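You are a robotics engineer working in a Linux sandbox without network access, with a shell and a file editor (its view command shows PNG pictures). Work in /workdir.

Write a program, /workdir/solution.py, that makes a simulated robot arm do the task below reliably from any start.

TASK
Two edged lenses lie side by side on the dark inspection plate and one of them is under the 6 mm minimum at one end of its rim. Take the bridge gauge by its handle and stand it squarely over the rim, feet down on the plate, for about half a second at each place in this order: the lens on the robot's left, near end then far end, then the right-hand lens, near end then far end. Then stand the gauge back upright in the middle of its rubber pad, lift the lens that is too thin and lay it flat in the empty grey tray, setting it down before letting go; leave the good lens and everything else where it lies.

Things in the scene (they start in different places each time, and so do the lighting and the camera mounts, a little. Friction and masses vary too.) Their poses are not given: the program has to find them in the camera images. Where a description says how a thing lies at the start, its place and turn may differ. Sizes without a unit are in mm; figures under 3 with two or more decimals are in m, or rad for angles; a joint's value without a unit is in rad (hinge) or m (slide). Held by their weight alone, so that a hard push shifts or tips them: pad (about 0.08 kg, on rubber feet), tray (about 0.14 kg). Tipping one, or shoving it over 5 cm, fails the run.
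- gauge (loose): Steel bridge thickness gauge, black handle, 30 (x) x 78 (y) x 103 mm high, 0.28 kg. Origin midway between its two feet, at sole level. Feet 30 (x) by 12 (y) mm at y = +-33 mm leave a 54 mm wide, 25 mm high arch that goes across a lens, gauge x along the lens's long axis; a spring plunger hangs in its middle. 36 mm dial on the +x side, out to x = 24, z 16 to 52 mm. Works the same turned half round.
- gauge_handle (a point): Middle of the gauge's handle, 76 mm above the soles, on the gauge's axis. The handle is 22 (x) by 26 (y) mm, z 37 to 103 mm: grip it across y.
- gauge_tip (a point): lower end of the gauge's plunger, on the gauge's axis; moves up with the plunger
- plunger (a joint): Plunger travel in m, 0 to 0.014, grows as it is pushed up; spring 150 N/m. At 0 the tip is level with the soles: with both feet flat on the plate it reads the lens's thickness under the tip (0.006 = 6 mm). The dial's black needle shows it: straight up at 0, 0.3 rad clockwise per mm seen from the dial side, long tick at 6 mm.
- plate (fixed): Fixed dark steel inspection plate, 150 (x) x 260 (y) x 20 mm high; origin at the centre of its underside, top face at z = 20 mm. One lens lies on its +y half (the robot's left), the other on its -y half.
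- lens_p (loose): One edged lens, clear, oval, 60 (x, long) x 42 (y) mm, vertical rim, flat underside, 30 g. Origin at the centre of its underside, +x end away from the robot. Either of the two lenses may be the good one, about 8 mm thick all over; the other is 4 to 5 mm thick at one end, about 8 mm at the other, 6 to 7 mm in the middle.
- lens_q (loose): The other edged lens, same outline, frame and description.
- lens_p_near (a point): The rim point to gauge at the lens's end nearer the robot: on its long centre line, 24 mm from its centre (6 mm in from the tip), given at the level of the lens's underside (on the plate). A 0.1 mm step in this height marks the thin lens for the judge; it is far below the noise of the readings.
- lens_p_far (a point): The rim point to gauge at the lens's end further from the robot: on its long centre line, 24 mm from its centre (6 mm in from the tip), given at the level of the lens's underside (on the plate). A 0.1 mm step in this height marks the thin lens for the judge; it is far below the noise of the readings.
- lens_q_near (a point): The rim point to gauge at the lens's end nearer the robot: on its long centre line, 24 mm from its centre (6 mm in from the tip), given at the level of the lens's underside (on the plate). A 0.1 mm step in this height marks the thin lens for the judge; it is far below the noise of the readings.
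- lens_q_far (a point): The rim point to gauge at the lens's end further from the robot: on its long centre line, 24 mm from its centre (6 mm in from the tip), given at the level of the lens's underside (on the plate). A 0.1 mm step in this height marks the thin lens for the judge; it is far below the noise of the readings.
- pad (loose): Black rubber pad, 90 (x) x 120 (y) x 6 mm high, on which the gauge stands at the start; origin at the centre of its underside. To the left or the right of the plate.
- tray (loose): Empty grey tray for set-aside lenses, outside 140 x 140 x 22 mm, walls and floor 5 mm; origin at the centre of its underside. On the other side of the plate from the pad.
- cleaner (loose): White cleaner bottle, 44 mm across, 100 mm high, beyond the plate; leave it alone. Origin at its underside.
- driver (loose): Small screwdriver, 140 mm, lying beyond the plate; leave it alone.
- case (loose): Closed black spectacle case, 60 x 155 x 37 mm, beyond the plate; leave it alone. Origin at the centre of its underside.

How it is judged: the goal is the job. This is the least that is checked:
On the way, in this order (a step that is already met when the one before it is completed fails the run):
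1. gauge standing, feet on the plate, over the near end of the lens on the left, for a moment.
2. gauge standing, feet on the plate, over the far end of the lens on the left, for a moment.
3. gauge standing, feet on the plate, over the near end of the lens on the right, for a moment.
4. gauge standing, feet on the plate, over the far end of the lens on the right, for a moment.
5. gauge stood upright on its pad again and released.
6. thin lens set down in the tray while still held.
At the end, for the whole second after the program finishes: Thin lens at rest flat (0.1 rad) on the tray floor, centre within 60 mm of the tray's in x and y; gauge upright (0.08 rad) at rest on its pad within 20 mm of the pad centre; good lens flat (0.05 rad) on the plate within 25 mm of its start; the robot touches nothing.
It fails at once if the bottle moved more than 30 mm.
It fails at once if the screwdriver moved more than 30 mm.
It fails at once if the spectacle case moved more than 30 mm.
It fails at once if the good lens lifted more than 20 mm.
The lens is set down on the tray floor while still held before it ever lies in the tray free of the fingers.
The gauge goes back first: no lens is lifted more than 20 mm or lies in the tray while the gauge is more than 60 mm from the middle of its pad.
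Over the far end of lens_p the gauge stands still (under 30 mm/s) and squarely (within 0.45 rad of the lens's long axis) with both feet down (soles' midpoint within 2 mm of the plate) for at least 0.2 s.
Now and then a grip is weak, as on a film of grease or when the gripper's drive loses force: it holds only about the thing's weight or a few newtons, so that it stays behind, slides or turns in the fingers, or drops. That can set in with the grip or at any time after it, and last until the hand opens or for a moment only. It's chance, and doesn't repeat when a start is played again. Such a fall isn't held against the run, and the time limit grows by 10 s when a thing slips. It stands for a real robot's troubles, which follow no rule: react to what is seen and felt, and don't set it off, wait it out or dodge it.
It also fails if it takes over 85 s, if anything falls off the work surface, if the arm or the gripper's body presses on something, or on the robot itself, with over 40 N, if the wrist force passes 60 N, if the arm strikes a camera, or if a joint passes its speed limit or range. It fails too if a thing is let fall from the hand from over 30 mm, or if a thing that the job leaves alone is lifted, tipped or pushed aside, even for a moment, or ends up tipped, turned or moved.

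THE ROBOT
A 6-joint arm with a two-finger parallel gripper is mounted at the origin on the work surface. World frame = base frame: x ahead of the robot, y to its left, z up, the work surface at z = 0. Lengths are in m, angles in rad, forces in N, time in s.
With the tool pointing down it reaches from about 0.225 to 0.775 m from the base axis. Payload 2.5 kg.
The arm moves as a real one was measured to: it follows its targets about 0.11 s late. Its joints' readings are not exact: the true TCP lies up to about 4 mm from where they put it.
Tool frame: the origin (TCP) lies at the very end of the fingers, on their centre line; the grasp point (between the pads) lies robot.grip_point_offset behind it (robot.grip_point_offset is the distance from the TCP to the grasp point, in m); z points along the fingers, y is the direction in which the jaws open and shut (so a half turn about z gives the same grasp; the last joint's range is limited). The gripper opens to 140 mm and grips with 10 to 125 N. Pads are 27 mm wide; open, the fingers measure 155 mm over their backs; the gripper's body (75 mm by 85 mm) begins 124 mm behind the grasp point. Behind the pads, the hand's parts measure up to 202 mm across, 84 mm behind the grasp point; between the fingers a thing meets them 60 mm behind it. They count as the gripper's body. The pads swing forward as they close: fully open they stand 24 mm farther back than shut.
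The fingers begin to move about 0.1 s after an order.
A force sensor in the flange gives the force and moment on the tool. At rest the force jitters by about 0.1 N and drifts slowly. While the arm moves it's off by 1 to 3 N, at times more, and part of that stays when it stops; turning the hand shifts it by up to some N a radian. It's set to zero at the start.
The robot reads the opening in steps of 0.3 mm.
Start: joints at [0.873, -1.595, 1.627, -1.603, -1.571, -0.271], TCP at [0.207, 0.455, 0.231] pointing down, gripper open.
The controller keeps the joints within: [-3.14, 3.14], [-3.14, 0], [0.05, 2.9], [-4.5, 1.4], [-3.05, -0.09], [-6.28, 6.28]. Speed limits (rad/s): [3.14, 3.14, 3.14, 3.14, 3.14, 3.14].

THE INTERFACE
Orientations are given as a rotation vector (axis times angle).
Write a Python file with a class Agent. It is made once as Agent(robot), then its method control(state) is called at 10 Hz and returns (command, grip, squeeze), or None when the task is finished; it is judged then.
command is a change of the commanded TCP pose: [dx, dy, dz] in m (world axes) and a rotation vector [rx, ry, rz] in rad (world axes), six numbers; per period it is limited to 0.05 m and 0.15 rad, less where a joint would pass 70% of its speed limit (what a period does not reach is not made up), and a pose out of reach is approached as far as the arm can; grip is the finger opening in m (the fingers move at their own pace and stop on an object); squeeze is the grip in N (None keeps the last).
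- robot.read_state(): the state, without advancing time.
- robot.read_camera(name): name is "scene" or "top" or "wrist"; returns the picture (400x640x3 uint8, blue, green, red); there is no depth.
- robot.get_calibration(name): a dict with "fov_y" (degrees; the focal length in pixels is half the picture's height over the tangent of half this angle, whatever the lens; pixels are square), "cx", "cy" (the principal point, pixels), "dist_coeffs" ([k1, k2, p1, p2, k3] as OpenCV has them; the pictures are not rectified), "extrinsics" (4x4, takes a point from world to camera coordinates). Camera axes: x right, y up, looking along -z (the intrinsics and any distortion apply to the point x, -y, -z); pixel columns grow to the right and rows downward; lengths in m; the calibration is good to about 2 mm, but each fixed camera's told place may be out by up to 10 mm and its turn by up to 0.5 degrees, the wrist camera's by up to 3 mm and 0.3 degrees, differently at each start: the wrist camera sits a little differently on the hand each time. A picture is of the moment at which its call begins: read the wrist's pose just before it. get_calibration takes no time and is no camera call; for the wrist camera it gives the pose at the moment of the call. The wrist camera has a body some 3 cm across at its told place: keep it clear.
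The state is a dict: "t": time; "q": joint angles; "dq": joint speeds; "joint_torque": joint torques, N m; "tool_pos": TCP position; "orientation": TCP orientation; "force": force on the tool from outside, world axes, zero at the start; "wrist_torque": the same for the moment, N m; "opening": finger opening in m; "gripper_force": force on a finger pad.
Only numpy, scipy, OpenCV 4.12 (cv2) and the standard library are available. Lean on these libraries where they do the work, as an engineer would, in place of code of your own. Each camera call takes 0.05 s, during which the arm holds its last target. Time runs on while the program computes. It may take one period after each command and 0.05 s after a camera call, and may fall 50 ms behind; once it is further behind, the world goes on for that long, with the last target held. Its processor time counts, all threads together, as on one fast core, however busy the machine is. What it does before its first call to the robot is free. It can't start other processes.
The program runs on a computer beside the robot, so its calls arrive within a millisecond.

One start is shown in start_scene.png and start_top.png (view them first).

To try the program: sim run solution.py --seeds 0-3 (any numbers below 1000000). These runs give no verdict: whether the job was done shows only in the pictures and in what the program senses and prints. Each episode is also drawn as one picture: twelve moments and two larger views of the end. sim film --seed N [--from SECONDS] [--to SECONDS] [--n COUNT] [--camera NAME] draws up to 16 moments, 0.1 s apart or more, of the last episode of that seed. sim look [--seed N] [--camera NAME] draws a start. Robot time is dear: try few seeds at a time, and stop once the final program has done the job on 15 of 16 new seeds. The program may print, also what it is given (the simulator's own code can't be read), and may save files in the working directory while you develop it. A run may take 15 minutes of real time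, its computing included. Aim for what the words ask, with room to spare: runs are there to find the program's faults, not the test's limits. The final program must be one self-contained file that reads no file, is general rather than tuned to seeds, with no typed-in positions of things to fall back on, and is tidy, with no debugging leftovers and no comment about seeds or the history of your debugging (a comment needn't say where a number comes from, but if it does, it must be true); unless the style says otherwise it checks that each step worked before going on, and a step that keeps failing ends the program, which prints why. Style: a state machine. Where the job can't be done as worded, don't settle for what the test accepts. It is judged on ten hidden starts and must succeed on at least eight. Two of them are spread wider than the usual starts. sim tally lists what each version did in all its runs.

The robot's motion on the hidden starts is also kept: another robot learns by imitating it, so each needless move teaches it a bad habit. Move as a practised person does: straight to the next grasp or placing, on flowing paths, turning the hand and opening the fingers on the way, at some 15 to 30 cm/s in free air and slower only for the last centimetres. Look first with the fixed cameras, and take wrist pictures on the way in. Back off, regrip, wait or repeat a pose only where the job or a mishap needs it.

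View /workdir/start_scene.png

View /workdir/start_top.png

```bash
cd /workdir; ls -la; sim --help; sim run --help; sim film --help; sim look --help; python3 -V; nproc
```

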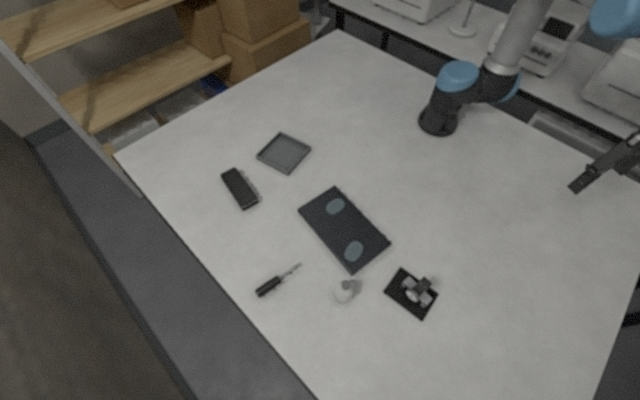

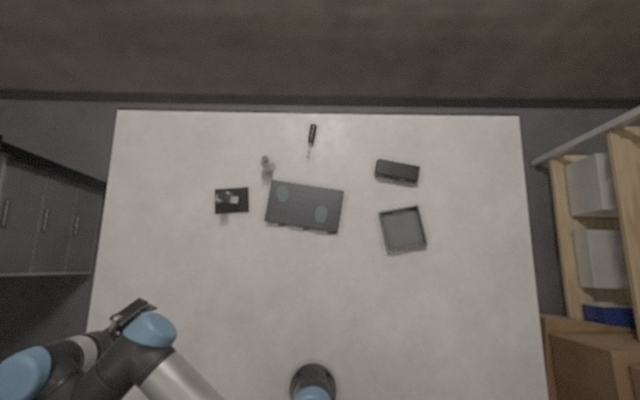

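```text
total 624
drwxr-xr-x  3 agent agent   4096 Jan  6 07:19 .
drwxr-xr-x 23 root  root    4096 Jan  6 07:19 ..
drwxr-xr-x  2 agent agent   4096 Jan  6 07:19 pics
-rw-r--r--  1 agent agent 331324 Jan  1  1970 start_scene.png
-rw-r--r--  1 agent agent 292730 Jan  1  1970 start_top.png
usage: sim [-h] {run,look,film,tally} ...

positional arguments:
  {run,look,film,tally}

options:
  -h, --help            show this help message and exit
usage: sim run [-h] [--seeds SEEDS] [--film] program

positional arguments:
  program

options:
  -h, --help     show this help message and exit
  --seeds SEEDS
  --film
usage: sim film [-h] [--seed SEED] [--from START] [--to STOP] [--n N]
                [--camera CAMERA]

options:
  -h, --help       show this help message and exit
  --seed SEED
  --from START
  --to STOP
  --n N
  --camera CAMERA
usage: sim look [-h] [--seed SEED] [--camera CAMERA]

options:
  -h, --help       show this help message and exit
  --seed SEED
  --camera CAMERA
Python 3.13.15
4
```

```bash
cd /workdir; mkdir -p dev data; cat > dev/probe0.py <<'E'
import numpy as np, cv2, pickle, time, os
class Agent:
    def __init__(s, robot):
        s.r=robot
        print([a for a in dir(robot) if not a.startswith('_')], robot.grip_point_offset)
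        st=robot.read_state(); print(st)
        d={'st':st}
        for n in ('scene','top','wrist'):
            c=robot.get_calibration(n); print(n,c); d[n]=(robot.read_camera(n),c)
        k=len([f for f in os.listdir('/workdir/data') if f.startswith('start')])
        pickle.dump(d,open(f'/workdir/data/start{k}.pkl','wb'))
    def control(s,st):
        return None
E
sim run dev/probe0.py --seeds 0; ls pics data; sim look --seed 1; sim look --seed 1 --camera wrist
```

```text
seed 0: ran (1.45 s)
  peaks (forces smoothed over 0.04 s; joint_speed as a share of its limit): {'wrist_N': 0.03, 'joint_speed': 0.0}
  printed:
    ['IKError', 'get_calibration', 'grip_point_offset', 'read_camera', 'read_state'] 0.0188
    {'t': 0.0, 'q': array([ 0.8727  , -1.5945  ,  1.6272  , -1.6035  , -1.5708  , -0.271308]), 'dq': array([ 4.54899559e-04, -1.12591720e-04, -6.13599670e-05, -7.25147170e-04,
            5.26162557e-05, -2.92584202e-04]), 'joint_torque': array([ 5.29628781e-03, -2.23431158e+01, -2.37261899e+01, -2.65814791e+00,
           -1.83641299e-03,  2.55900755e-03]), 'tool_pos': array([0.20697765, 0.45515789, 0.23119886]), 'orientation': array([2.64150519e+00, 1.70059976e+00, 7.21990676e-06]), 'force': array([0., 0., 0.]), 'wrist_torque': array([-4.73592192e-05, -6.66359344e-04,  4.03087697e-04]), 'gripper_force': 0.0, 'opening': 0.140007}
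    scene {'fov_y': 69.37254431124892, 'cx': 322.4477037244927, 'cy': 201.62018543089218, 'dist_coeffs': array([-0.02646755,  0.        ,  0.        ,  0.        ,  0.        ]), 'extrinsics': array([[-0.6845544 ,  0.72888818,  0.01035858,  0.40880265],
           [-0.6214522 , -0.59096282,  0.51435407,  0.32056501],
           [ 0.38102814,  0.34566598,  0.85751536, -1.131003  ],
           [ 0.        ,  0.        ,  0.        ,  1.        ]])}
    top {'fov_y': 59.62361778005668, 'cx': 320.51280701264733, 'cy': 199.58614245296422, 'dist_coeffs': array([0.02462584, 0.        , 0.        , 0.        , 0.        ]), 'extrinsics': array([[-0.02859365, -0.99958792, -0.00252963, -0.00970594],
           [ 0.97844039, -0.02850637,  0.20455267, -0.60784046],
           [-0.20454049,  0.00337382,  0.97885229, -1.09517159],
           [ 0.        ,  0.        ,  0.        ,  1.        ]])}
    wrist {'fov_y': 50.32939761697399, 'cx': 323.2489774807549, 'cy': 196.9463753215243, 'dist_coeffs': array([-0.03877177,  0.        ,  0.        ,  0.        ,  0.        ]), 'extrinsics': array([[ 0.91076013, -0.4129342 , -0.00115594, -0.02092111],
           [ 0.40206079,  0.88740919, -0.225504  , -0.45759083],
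           [ 0.09414411,  0.20491529,  0.97424156, -0.57310226],
           [ 0.        ,  0.        ,  0.        ,  1.        ]])}
1 run
data:
start0.pkl

pics:
picture: /workdir/pics/look_1.png
picture: /workdir/pics/look_2.png
```

View /workdir/pics/look_1.png

View /workdir/pics/look_2.png

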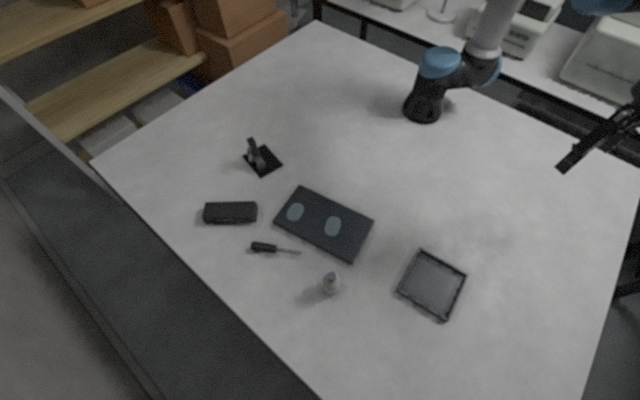

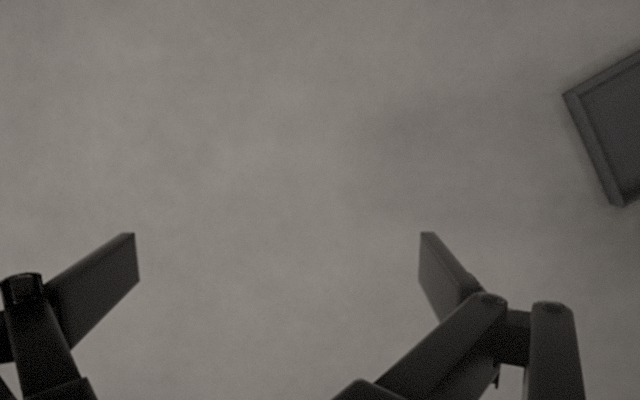

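```bash
cd /workdir; sed -i 's/; print(st)//; s/print(n,c); //; /dir(robot)/d' dev/probe0.py; sim run dev/probe0.py --seeds 1-15 | tail -3; cat > dev/g.py <<'E'
import pickle,numpy as np,cv2
from scipy.spatial.transform import Rotation as R
np.set_printoptions(precision=4,suppress=True)
ims=[]
for k in range(16):
    d=pickle.load(open(f'data/start{k}.pkl','rb'))
    st=d['st'];T=np.eye(4);T[:3,:3]=R.from_rotvec(st['orientation']).as_matrix();T[:3,3]=st['tool_pos']
    C=np.linalg.inv(T)@np.linalg.inv(d['wrist'][1]['extrinsics'])
    if k<2: print(T);print(C)
    print(k,st['tool_pos'],C[:3,3],[ (np.linalg.inv(d[n][1]['extrinsics'])[:3,3],round(d[n][1]['fov_y'],1)) for n in('scene','top')],round(d['wrist'][1]['fov_y'],1))
    ims.append(cv2.resize(d['top'][0][100:300,160:480],None,fx=1.5,fy=1.5,interpolation=cv2.INTER_CUBIC))
cv2.imwrite('pics/m.png',np.vstack([np.hstack(ims[i*4:i*4+4]) for i in range(4)]))
E
python3 dev/g.py
```

View /workdir/pics/m.png

```text
seed 15: ran (1.45 s)
  peaks (forces smoothed over 0.04 s; joint_speed as a share of its limit): {'wrist_N': 0.03, 'joint_speed': 0.0}
15 run
[[ 0.4139  0.9103  0.      0.207 ]
 [ 0.9103 -0.4139  0.      0.4552]
 [ 0.      0.     -1.      0.2312]
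 [ 0.      0.      0.      1.    ]]
[[ 0.0011  0.9742  0.2255  0.0751]
 [ 1.     -0.0013  0.0009  0.0208]
 [ 0.0012  0.2255 -0.9742 -0.2239]
 [ 0.      0.      0.      1.    ]]
0 [0.207  0.4552 0.2312] [ 0.0751  0.0208 -0.2239] [(array([0.91  , 0.2824, 0.8007]), 69.4), (array([ 0.3705, -0.0233,  1.1963]), 59.6)] 50.3
[[ 0.414   0.9103  0.      0.207 ]
 [ 0.9103 -0.414   0.      0.4552]
 [ 0.      0.     -1.      0.2312]
 [ 0.      0.      0.      1.    ]]
[[ 0.0011  0.9742  0.2255  0.0751]
 [ 1.     -0.0014  0.0009  0.0208]
 [ 0.0012  0.2255 -0.9742 -0.2239]
 [ 0.      0.      0.      1.    ]]
1 [0.207  0.4552 0.2312] [ 0.0751  0.0208 -0.2239] [(array([0.9149, 0.2599, 0.7601]), 69.4), (array([ 0.3471, -0.0116,  1.2149]), 59.6)] 50.3
2 [0.207  0.4552 0.2312] [ 0.0751  0.0208 -0.2239] [(array([0.9274, 0.2932, 0.7816]), 69.4), (array([0.3619, 0.003 , 1.2262]), 59.6)] 50.3
3 [0.207  0.4552 0.2312] [ 0.0751  0.0208 -0.2239] [(array([0.9286, 0.2773, 0.7841]), 69.4), (array([ 0.3755, -0.0128,  1.2241]), 59.6)] 50.3
4 [0.207  0.4552 0.2312] [ 0.0751  0.0208 -0.2239] [(array([0.9248, 0.301 , 0.7876]), 69.4), (array([ 0.3505, -0.0245,  1.2142]), 59.6)] 50.3
5 [0.207  0.4552 0.2312] [ 0.0751  0.0208 -0.2239] [(array([0.9184, 0.272 , 0.7865]), 69.4), (array([ 0.361 , -0.0016,  1.204 ]), 59.6)] 50.3
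6 [0.207  0.4552 0.2312] [ 0.0751  0.0208 -0.2239] [(array([0.9013, 0.2703, 0.7603]), 69.4), (array([ 0.3452, -0.0225,  1.1987]), 59.6)] 50.3
7 [0.207  0.4552 0.2312] [ 0.0751  0.0208 -0.2239] [(array([0.9129, 0.2783, 0.7932]), 69.4), (array([ 0.3861, -0.0266,  1.2092]), 59.6)] 50.3
8 [0.207  0.4552 0.2312] [ 0.0751  0.0208 -0.2239] [(array([0.9443, 0.2833, 0.7593]), 69.4), (array([ 0.3804, -0.0063,  1.2146]), 59.6)] 50.3
9 [0.207  0.4552 0.2312] [ 0.0751  0.0208 -0.2239] [(array([0.9151, 0.2916, 0.7716]), 69.4), (array([ 0.363 , -0.011 ,  1.2209]), 59.6)] 50.3
10 [0.207  0.4552 0.2312] [ 0.0751  0.0208 -0.2239] [(array([0.904 , 0.2999, 0.7827]), 69.4), (array([ 0.3549, -0.0208,  1.2264]), 59.6)] 50.3
11 [0.207  0.4552 0.2312] [ 0.0751  0.0208 -0.2239] [(array([0.9152, 0.2913, 0.7932]), 69.4), (array([ 0.3664, -0.0036,  1.2068]), 59.6)] 50.3
12 [0.207  0.4552 0.2312] [ 0.0751  0.0208 -0.2239] [(array([0.9135, 0.291 , 0.784 ]), 69.4), (array([ 0.3873, -0.0228,  1.2242]), 59.6)] 50.3
13 [0.207  0.4552 0.2312] [ 0.0751  0.0208 -0.2239] [(array([0.9332, 0.2851, 0.787 ]), 69.4), (array([ 0.3851, -0.0143,  1.2238]), 59.6)] 50.3
14 [0.207  0.4552 0.2312] [ 0.0751  0.0208 -0.2239] [(array([0.9106, 0.2584, 0.7679]), 69.4), (array([ 0.3597, -0.0091,  1.2225]), 59.6)] 50.3
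15 [0.207  0.4552 0.2312] [ 0.0751  0.0208 -0.2239] [(array([0.9276, 0.2754, 0.7776]), 69.4), (array([ 0.3806, -0.0095,  1.2138]), 59.6)] 50.3
```

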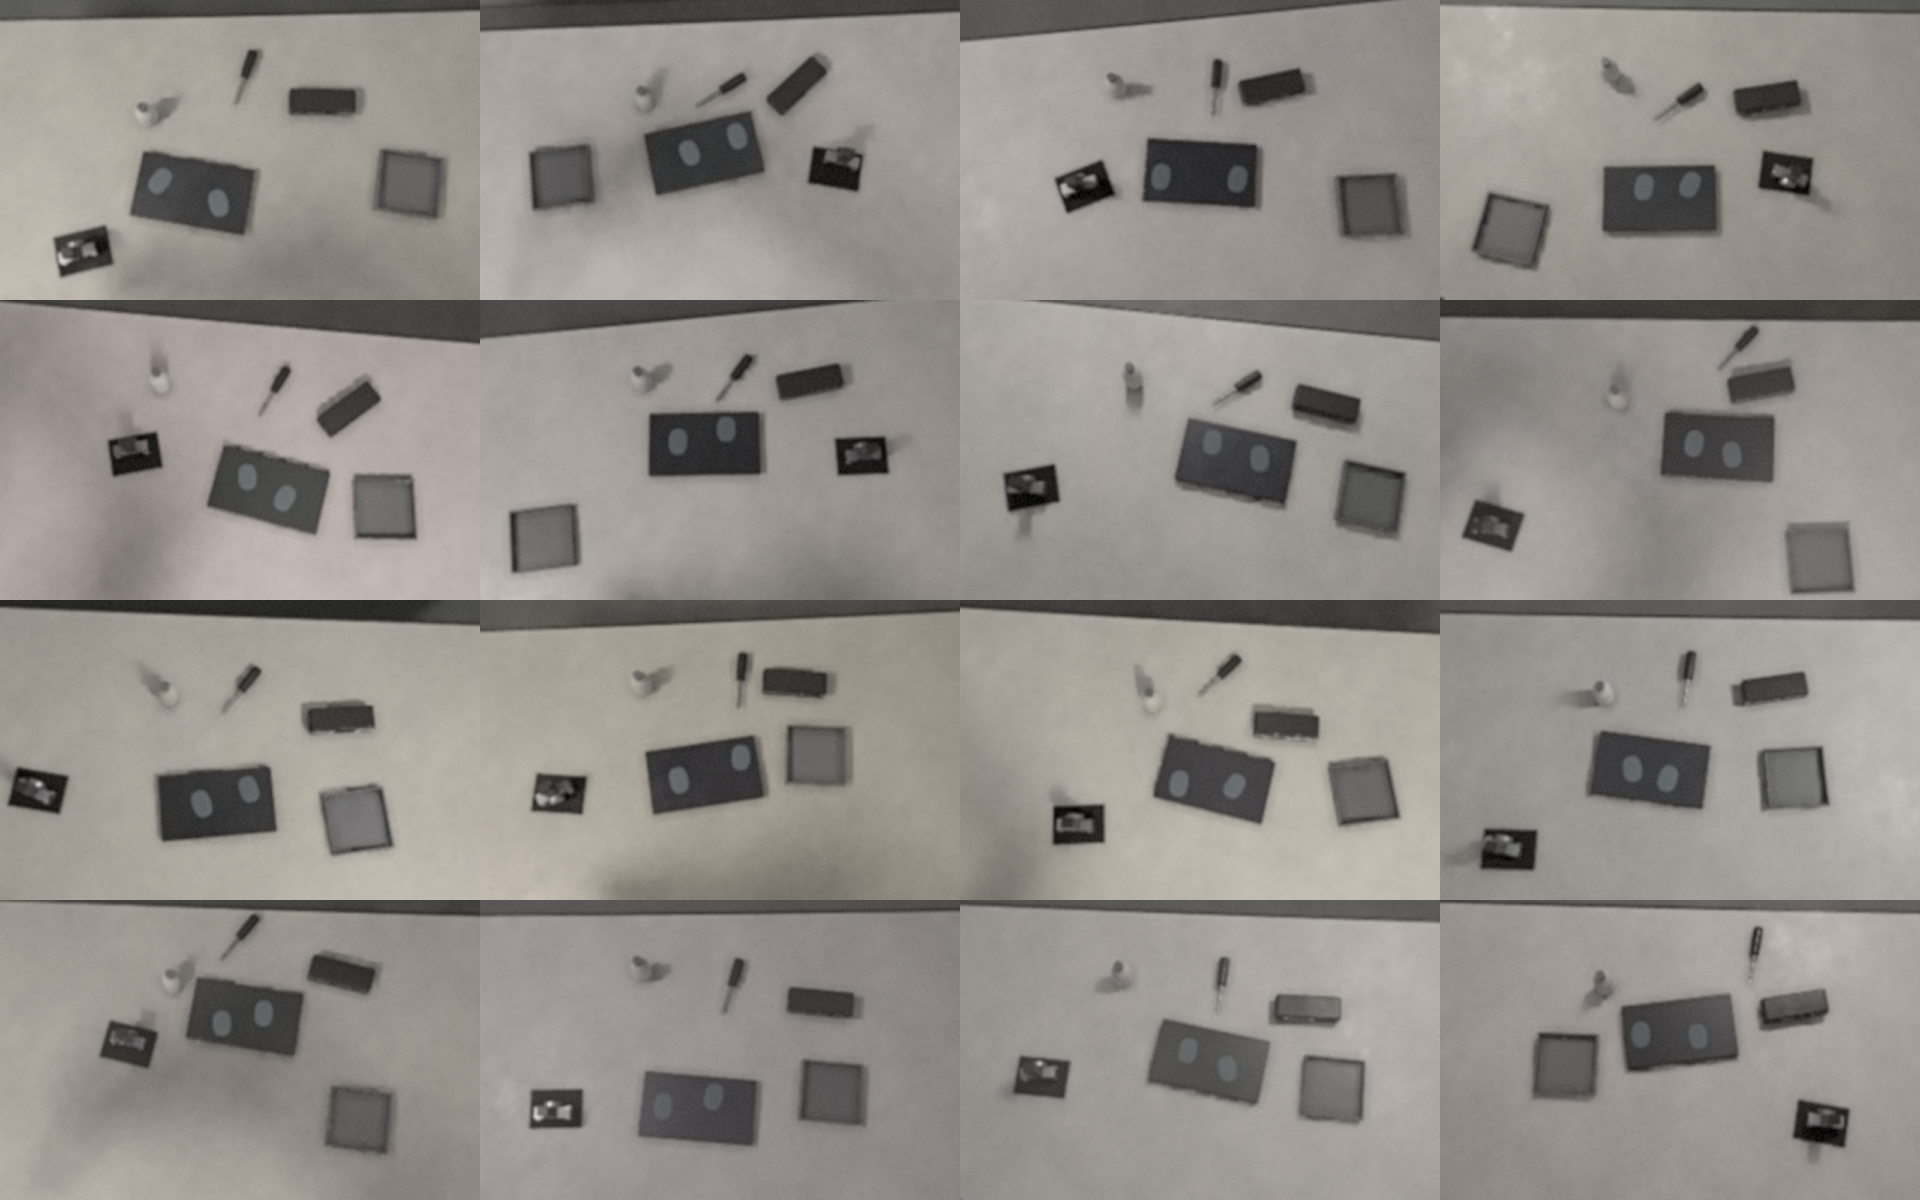

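```bash
cd /workdir; cat > dev/common.py <<'E'
import pickle,numpy as np,cv2
from scipy.spatial.transform import Rotation as R
np.set_printoptions(precision=4,suppress=True,linewidth=160)
def proj(c,P):
    E=c['extrinsics'];p=P@E[:3,:3].T+E[:3,3]
    x=p[...,0]/-p[...,2];y=p[...,1]/p[...,2]
    f=200/np.tan(np.radians(c['fov_y'])/2);k=1+c['dist_coeffs'][0]*(x*x+y*y)
    return np.stack([c['cx']+f*x*k,c['cy']+f*y*k],-1)
def rect(im,c,z,x0,x1,y0,y1,res):
    X,Y=np.meshgrid(np.arange(x1,x0,-res),np.arange(y1,y0,-res),indexing='ij')
    uv=proj(c,np.stack([X,Y,np.full_like(X,z)],-1)).astype(np.float32)
    return cv2.remap(im,uv[...,0],uv[...,1],cv2.INTER_CUBIC)
def grid(ims,n):
    ims=list(ims)
    while len(ims)%n: ims.append(np.zeros_like(ims[0]))
    return np.vstack([np.hstack(ims[i:i+n]) for i in range(0,len(ims),n)])
E
cat > dev/g.py <<'E'
from common import *
for n in('top','scene'):
    ims=[]
    for k in range(16):
        d=pickle.load(open(f'data/start{k}.pkl','rb'))
        ims.append(rect(*d[n],0.01,0.2,0.9,-0.6,0.6,0.0025))
    cv2.imwrite(f'pics/m_{n}.png',grid(ims,4))
E
python3 dev/g.py
```

View /workdir/pics/m_top.png

View /workdir/pics/m_scene.png

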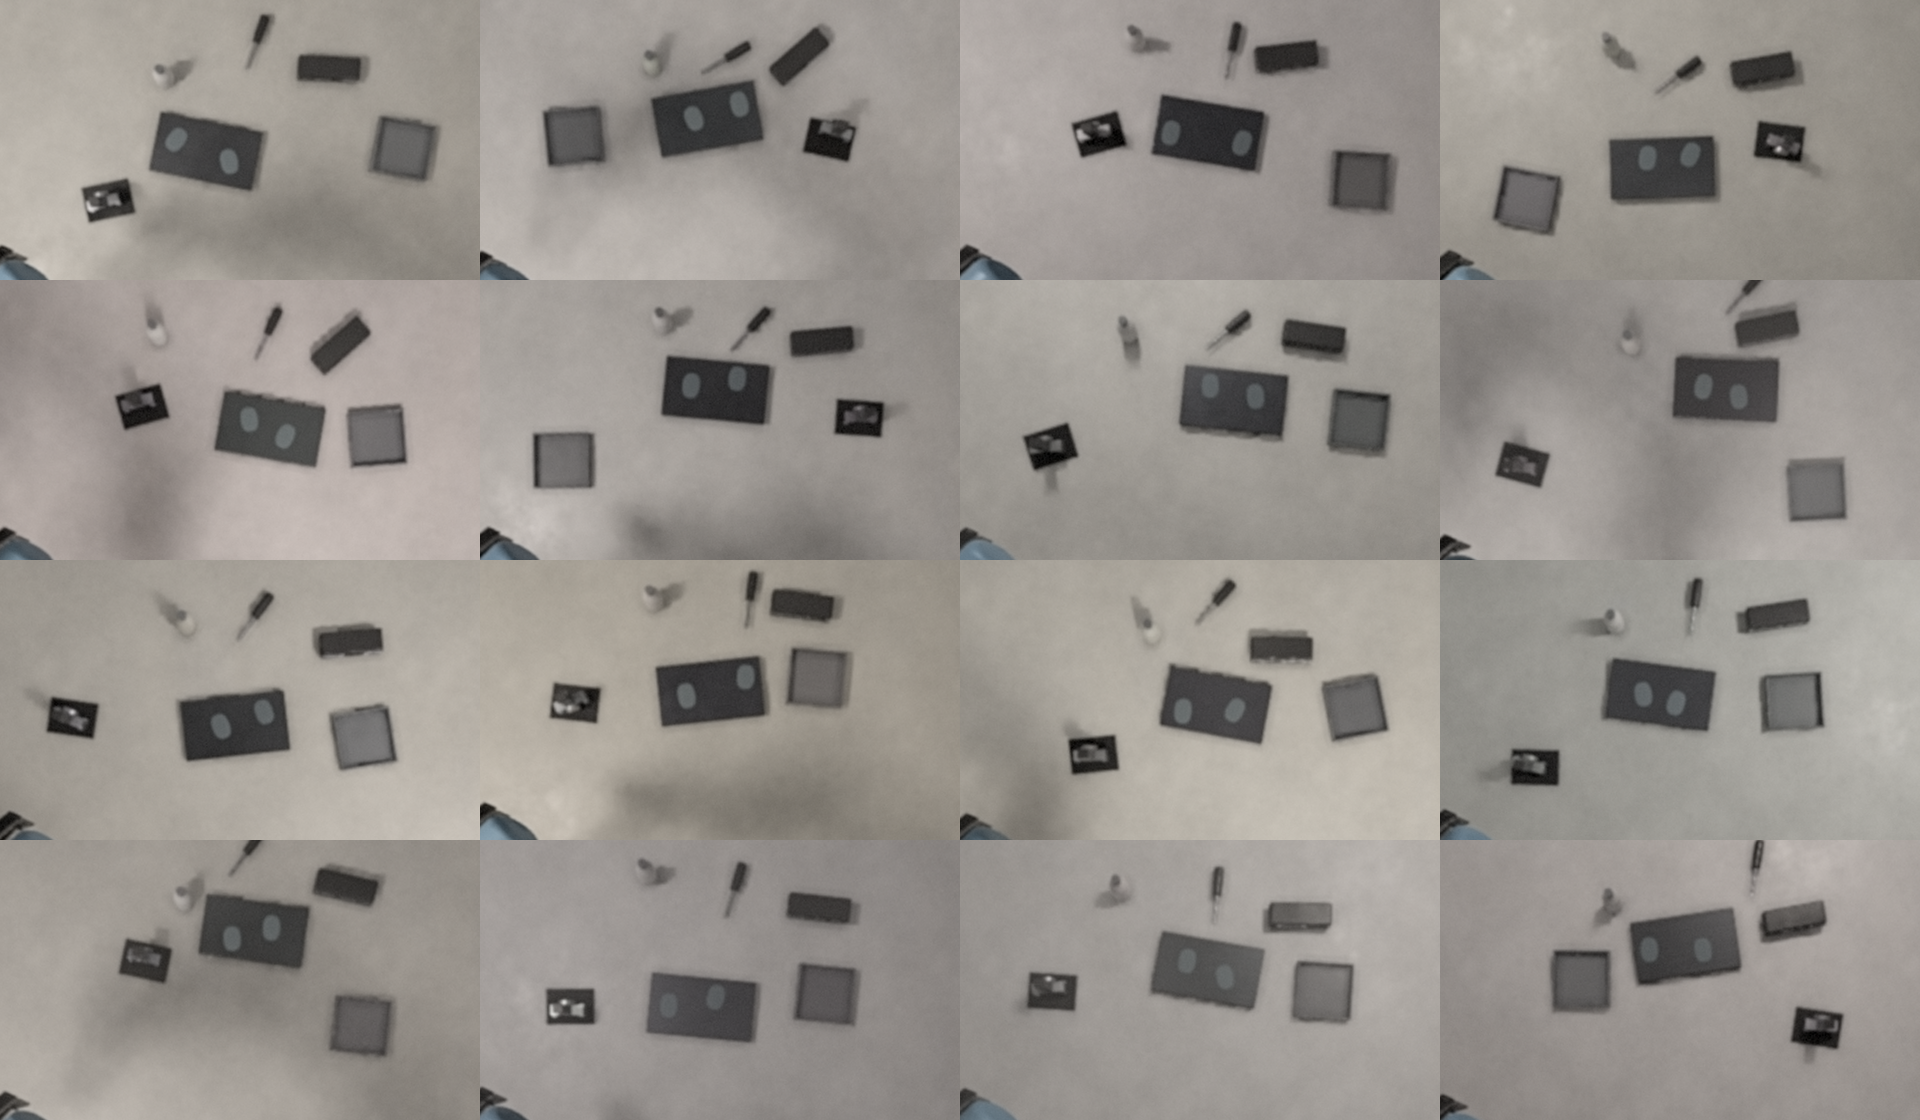

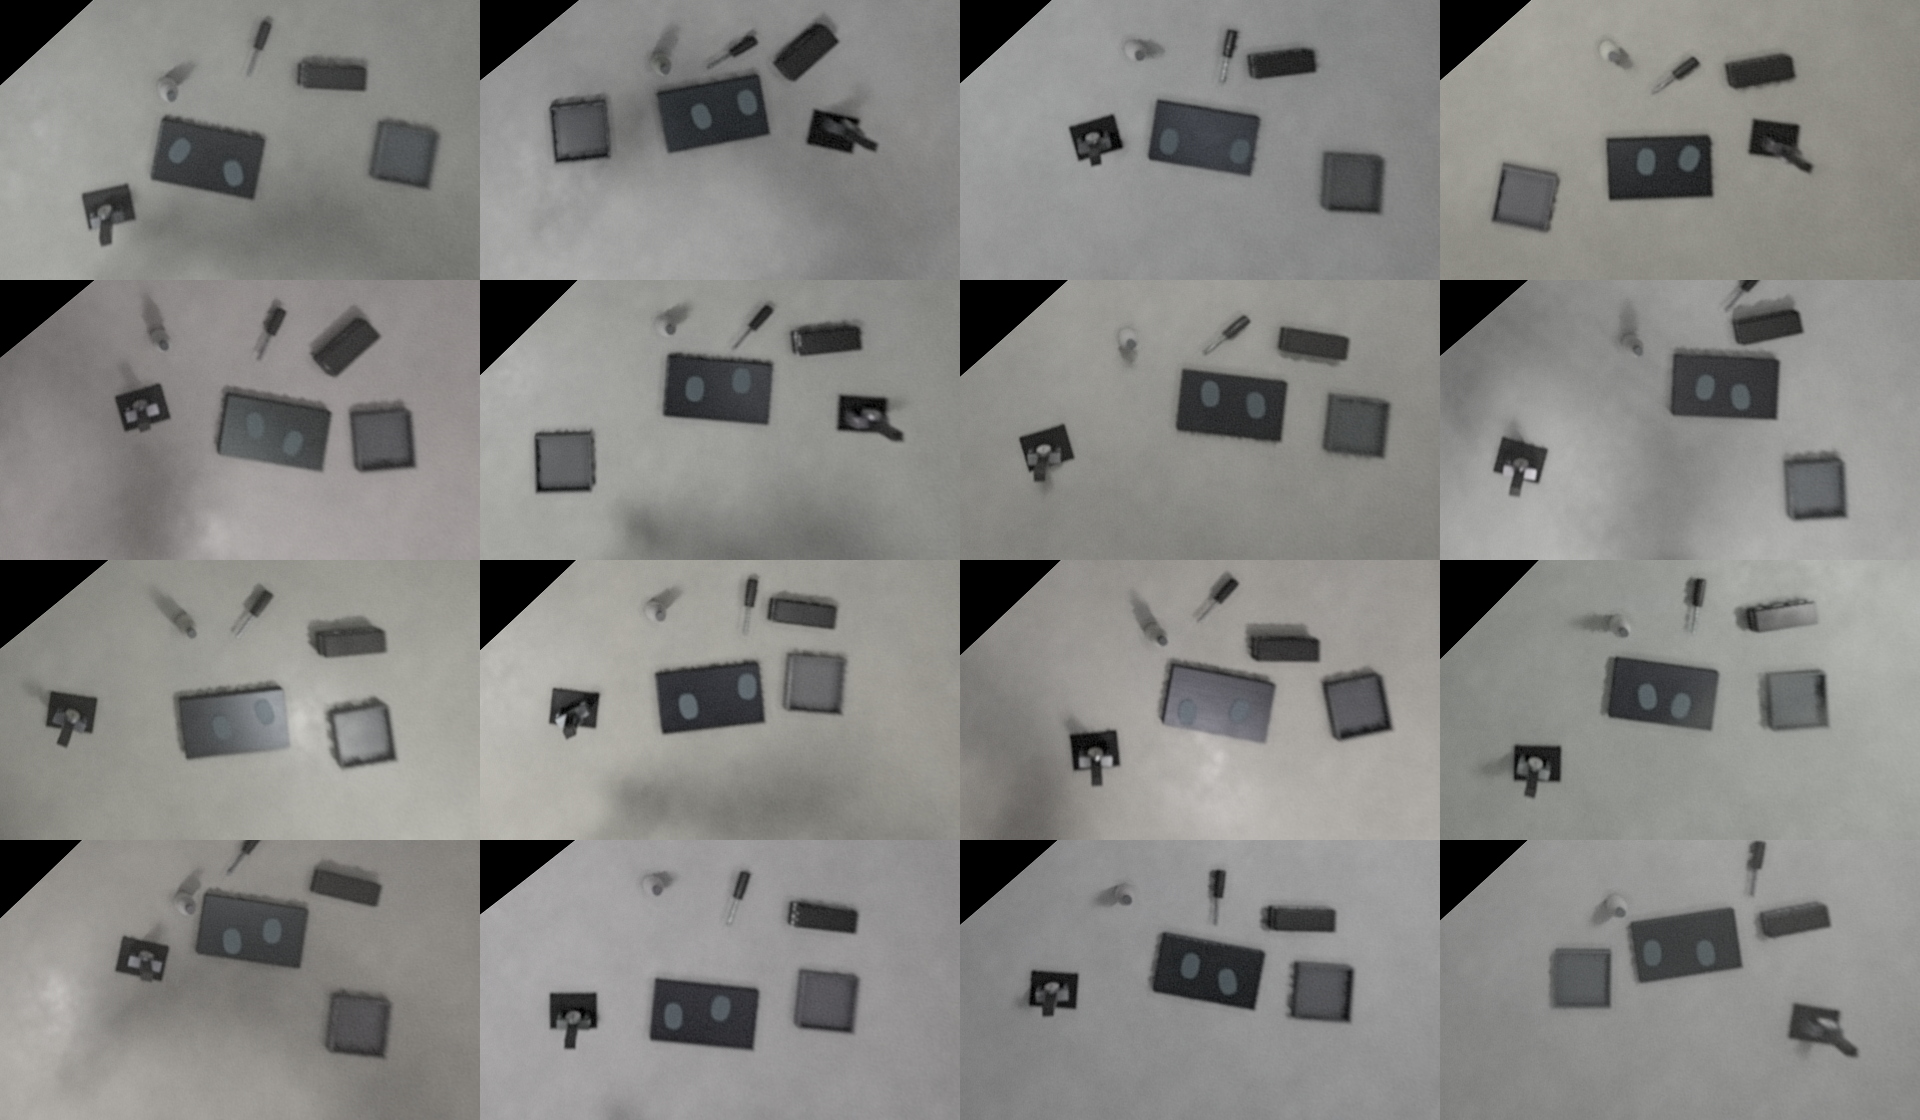

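```bash
cd /workdir; cat > dev/coarse.py <<'E'
import sys; sys.path.insert(0,'/workdir/dev')
from common import *
RES=0.003;X1,X0,Y1,Y0=0.90,0.15,0.66,-0.66
def find(views):
    out={}
    gs=[]
    for im,c in views:
        g=np.log(rect(cv2.cvtColor(im,cv2.COLOR_BGR2GRAY),c,0.014,X0,X1,Y0,Y1,RES).astype(np.float32)+8)
        gs.append(cv2.GaussianBlur(g,(0,0),1.0))
    g=gs[0];h,w=g.shape
    sizes={'plate':(.15,.26),'pad':(.09,.12),'tray':(.14,.14)}
    best={k:[] for k in sizes}
    for a in np.arange(-45,45,4.):
        M=cv2.getRotationMatrix2D((w/2,h/2),-a,1);M[1,2]+=60
        r=cv2.warpAffine(g,M,(w,h+120),borderMode=cv2.BORDER_REPLICATE)
        gx=np.tanh(cv2.Sobel(r,cv2.CV_32F,0,1)/8/0.05);gy=np.tanh(cv2.Sobel(r,cv2.CV_32F,1,0)/8/0.05)
        for k,(sx,sy) in sizes.items():
            nx,ny=round(sx/RES/2),round(sy/RES/2)
            A=cv2.blur(gx,(2*ny-1,1));B=cv2.blur(gy,(1,2*nx-1))
            s=np.stack([-np.roll(A,nx,0),np.roll(A,-nx,0),-np.roll(B,ny,1),np.roll(B,-ny,1)])
            s=s.mean(0)/2+s.min(0)/2
            _,v,_,p=cv2.minMaxLoc(s)
            q=cv2.invertAffineTransform(M)@[p[0],p[1],1]
            best[k].append((v,X1-q[1]*RES,Y1-q[0]*RES,np.radians(a)))
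    return {k:np.array(max(v)) for k,v in best.items()}
if __name__=='__main__':
    import time
    for k in range(16):
        d=pickle.load(open(f'data/start{k}.pkl','rb'));t=time.process_time()
        print(k,find([d['top']]),time.process_time()-t)
E
python3 dev/coarse.py
```

```text
0 {'plate': array([ 0.9913,  0.5228,  0.0836, -0.2269]), 'pad': array([0.9742, 0.3997, 0.3302, 0.192 ]), 'tray': array([ 0.9053,  0.5295, -0.4074, -0.2269])} 0.2360530959999999
1 {'plate': array([0.9971, 0.6011, 0.0331, 0.192 ]), 'pad': array([ 0.9872,  0.5548, -0.272 , -0.1571]), 'tray': array([0.9653, 0.5601, 0.3623, 0.0524])} 0.12225145699999995
2 {'plate': array([ 0.9991,  0.5676, -0.0189, -0.1571]), 'pad': array([0.9973, 0.563 , 0.2524, 0.2618]), 'tray': array([ 0.9256,  0.449 , -0.3977, -0.0175])} 0.10922279400000012
3 {'plate': array([0.9844, 0.4805, 0.0457, 0.0524]), 'pad': array([ 0.9996,  0.5467, -0.2464, -0.1571]), 'tray': array([ 0.6503,  0.3973,  0.3805, -0.2269])} 0.10321230999999997
4 {'plate': array([ 0.9934,  0.5286, -0.0735, -0.1571]), 'pad': array([0.9994, 0.5835, 0.2455, 0.2618]), 'tray': array([ 0.9039,  0.5128, -0.3401,  0.0524])} 0.11285210099999987
5 {'plate': array([ 0.9989,  0.6255,  0.0123, -0.0873]), 'pad': array([ 0.9996,  0.555 , -0.3459, -0.0873]), 'tray': array([ 0.8784,  0.4508,  0.3914, -0.0175])} 0.1159159219999999
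6 {'plate': array([ 0.9865,  0.5959, -0.0845, -0.0873]), 'pad': array([0.9994, 0.4853, 0.3734, 0.3316]), 'tray': array([ 0.883 ,  0.5478, -0.3935, -0.0873])} 0.12228801099999997
7 {'plate': array([ 0.9799,  0.628 , -0.1128, -0.0175]), 'pad': array([ 0.9977,  0.4383,  0.3936, -0.2967]), 'tray': array([ 0.6895,  0.3762, -0.3387,  0.1222])} 0.11847622800000002
8 {'plate': array([0.9991, 0.4871, 0.0135, 0.1222]), 'pad': array([ 0.9998,  0.5063,  0.4191, -0.1571]), 'tray': array([ 0.7896,  0.4592, -0.3062,  0.192 ])} 0.1350405560000001
9 {'plate': array([0.9967, 0.5704, 0.0237, 0.1222]), 'pad': array([ 0.9982,  0.5428,  0.3617, -0.1571]), 'tray': array([ 0.8902,  0.6035, -0.2387, -0.0873])} 0.1343459199999999
10 {'plate': array([ 0.9954,  0.5401, -0.0388, -0.1571]), 'pad': array([0.9992, 0.4136, 0.2674, 0.1222]), 'tray': array([ 0.8674,  0.5353, -0.3831,  0.192 ])} 0.13625017800000006
11 {'plate': array([ 0.9865,  0.5635,  0.0516, -0.1571]), 'pad': array([ 0.9827,  0.3813,  0.3626, -0.0175]), 'tray': array([ 0.7687,  0.5456, -0.2783,  0.0524])} 0.1343556429999997
12 {'plate': array([ 0.9886,  0.6717, -0.0324, -0.1571]), 'pad': array([ 0.998 ,  0.5979,  0.2356, -0.2269]), 'tray': array([ 0.9157,  0.4386, -0.2996, -0.0873])} 0.14239617099999968
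13 {'plate': array([ 0.9661,  0.4838,  0.0458, -0.0873]), 'pad': array([ 0.9951,  0.4835,  0.3728, -0.0175]), 'tray': array([ 0.8761,  0.5172, -0.2613, -0.0873])} 0.14416273699999982
14 {'plate': array([ 0.9547,  0.574 , -0.0169, -0.1571]), 'pad': array([ 0.9962,  0.521 ,  0.3677, -0.0873]), 'tray': array([ 0.8022,  0.5195, -0.3037, -0.0873])} 0.1514282950000001
15 {'plate': array([ 0.9165,  0.6355, -0.0136,  0.1222]), 'pad': array([ 0.9997,  0.4316, -0.3406, -0.1571]), 'tray': array([ 0.8445,  0.5473,  0.2486, -0.0175])} 0.1409003040000001
```

```bash
cd /workdir; cat > dev/probe1.py <<'E'
import sys; sys.path.insert(0,'/workdir/dev')
from common import *
from coarse import find
import os
def ori(yaw,tilt=0,roll=0): return R.from_euler('z',yaw)*R.from_euler('y',tilt)*R.from_euler('x',np.pi+roll)
class Agent:
    def __init__(s, robot):
        s.r=robot; st=robot.read_state()
        s.top=(robot.read_camera('top'),robot.get_calibration('top'))
        s.f=find([s.top]); s.p=st['tool_pos'].copy(); s.R=R.from_rotvec(st['orientation']); s.g=s.run(); s.log=[]; s.grip=0.07
    def go(s,p,Rg,v=0.25):
        p0=s.p.copy();R0=s.R;dr=(Rg*R0.inv()).as_rotvec()
        n=int(max(np.linalg.norm(p-p0)/v,np.linalg.norm(dr)/0.9,0.3)*15)+1
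        for i in range(1,n+1):
            u=i/n;u=u*u*(3-2*u);q=p0+(p-p0)*u;Rq=R.from_rotvec(dr*u)*R0
            c=np.r_[q-s.p,(Rq*s.R.inv()).as_rotvec()];s.p=q;s.R=Rq
            yield c
        for i in range(3): yield np.zeros(6)
    def snap(s):
        st=s.r.read_state();c=s.r.get_calibration('wrist');s.log.append((s.r.read_camera('wrist'),c,st))
        print(st['t'],st['tool_pos']-s.p,st['q'])
    def run(s):
        _,x,y,a=s.f['pad']
        for p,Rg in [((0,0,.2),ori(a)),((0,0,.125),ori(a)),((0,0,.125),ori(a,.35)),((0,0,.125),ori(a,.7))]:
            yield from s.go(np.array([x,y,0])+p,Rg); s.snap()
        yield from s.go(np.array([x,y,.13]),ori(a+1.57,0,0.6)); s.snap()
        _,x,y,a=s.f['plate']
        yield from s.go(np.array([x-.02,y,.15]),ori(a)); s.snap()
        yield from s.go(np.array([x-.02,y+.06,.05]),ori(a)); s.snap()
        k=len([f for f in os.listdir('/workdir/data') if f.startswith('p1_')])
        pickle.dump((s.f,s.log),open(f'/workdir/data/p1_{k}.pkl','wb'))
    def control(s,st):
        c=next(s.g,None)
        return None if c is None else (c,s.grip,40)
E
sim run dev/probe1.py --seeds 2; cat > dev/g.py <<'E'
from common import *
f,log=pickle.load(open('data/p1_0.pkl','rb'))
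cv2.imwrite('pics/m.png',grid([l[0] for l in log],3))
E
python3 dev/g.py
```

View /workdir/pics/m.png

```text
seed 2: ran (15.02 s, 0.12 s of it while the program computed)
  peaks (forces smoothed over 0.04 s; joint_speed as a share of its limit): {'wrist_N': 1.47, 'joint_speed': 0.51}
  printed:
    2.9667 [-0. -0. -0.] [ 0.2026 -1.3057  1.3806 -1.6456 -1.5708 -0.0592]
    3.8167 [-0. -0.  0.] [ 0.2026 -1.2761  1.5362 -1.8307 -1.5708 -0.0592]
    4.7667 [ 0.     -0.     -0.0001] [ 0.2122 -0.9799  1.0662 -1.3076 -1.5878 -0.0465]
    5.7167 [ 0.      0.     -0.0002] [ 0.2185 -0.5463  0.371  -0.6959 -1.5987 -0.0332]
    8.7667 [-0.  0.  0.] [ 0.2168 -0.7006  0.6156 -0.8863 -1.5957 -1.6072]
    12.6167 [-0.  0. -0.] [-0.2816 -1.4529  1.6876 -1.8055 -1.5708 -0.1245]
    13.6667 [-0.  0. -0.] [-0.1716 -1.3647  1.8565 -2.0625 -1.5708 -0.0146]
seed 2 drawn, picture: /workdir/pics/film_17_2.png
1 run
```

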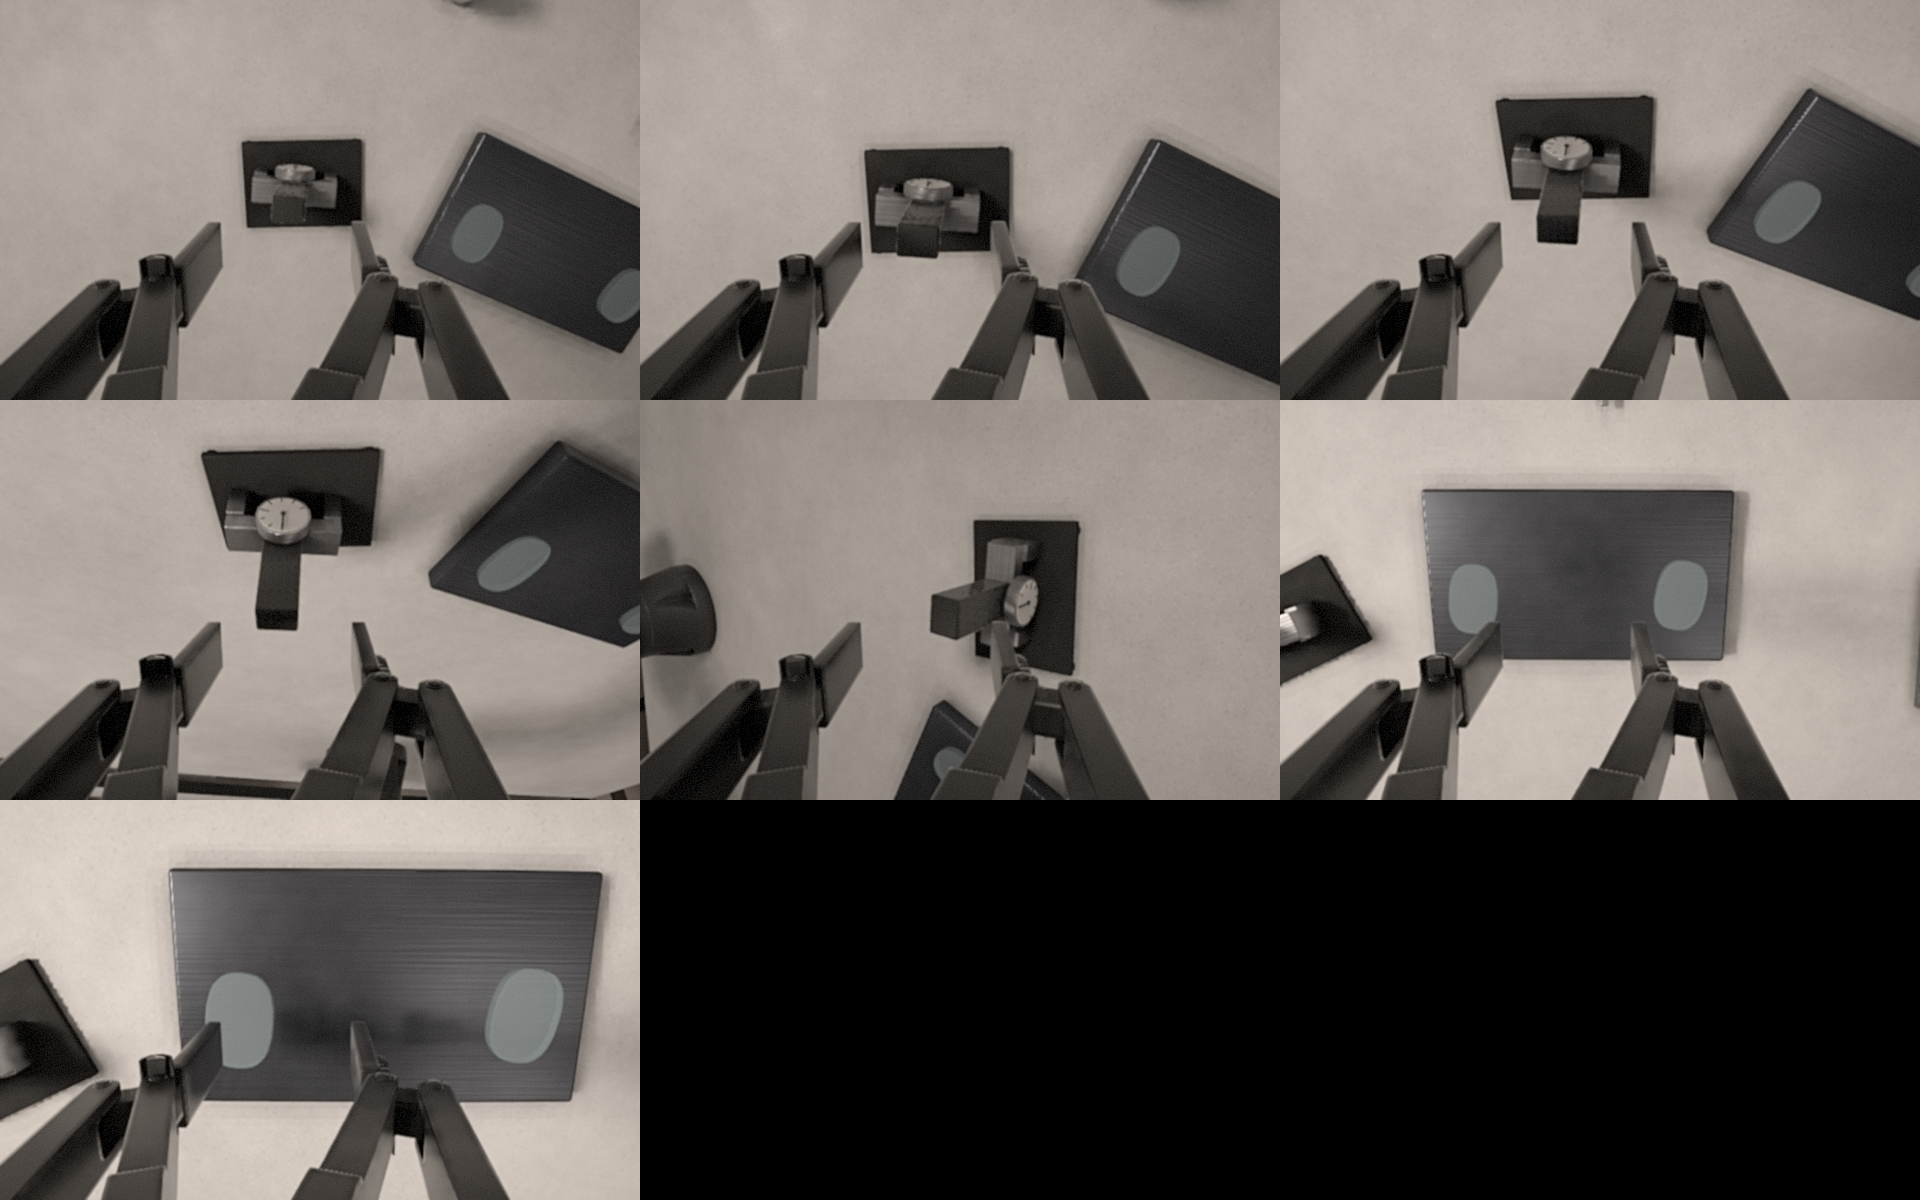

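```bash
cd /workdir; cat > dev/g.py <<'E'
from common import *
f,log=pickle.load(open('data/p1_0.pkl','rb'))
z=lambda im,x,y,w,h,s:cv2.resize(im[y:y+h,x:x+w],None,fx=s,fy=s,interpolation=cv2.INTER_CUBIC)
ims=[z(log[1][0],210,130,160,140,4),z(log[2][0],210,110,160,140,4),z(log[3][0],205,75,160,140,4),z(log[4][0],280,125,160,140,4),z(log[6][0],440,145,160,140,4)]
d=pickle.load(open('data/start0.pkl','rb'))
ims.append(np.hstack([z(d['wrist'][0],80,210,80,140,4),z(d['wrist'][0],400,210,80,140,4)]))
cv2.imwrite('pics/m.png',(255*(grid(ims,3)/255)**.7).astype(np.uint8))
E
python3 dev/g.py
```

View /workdir/pics/m.png

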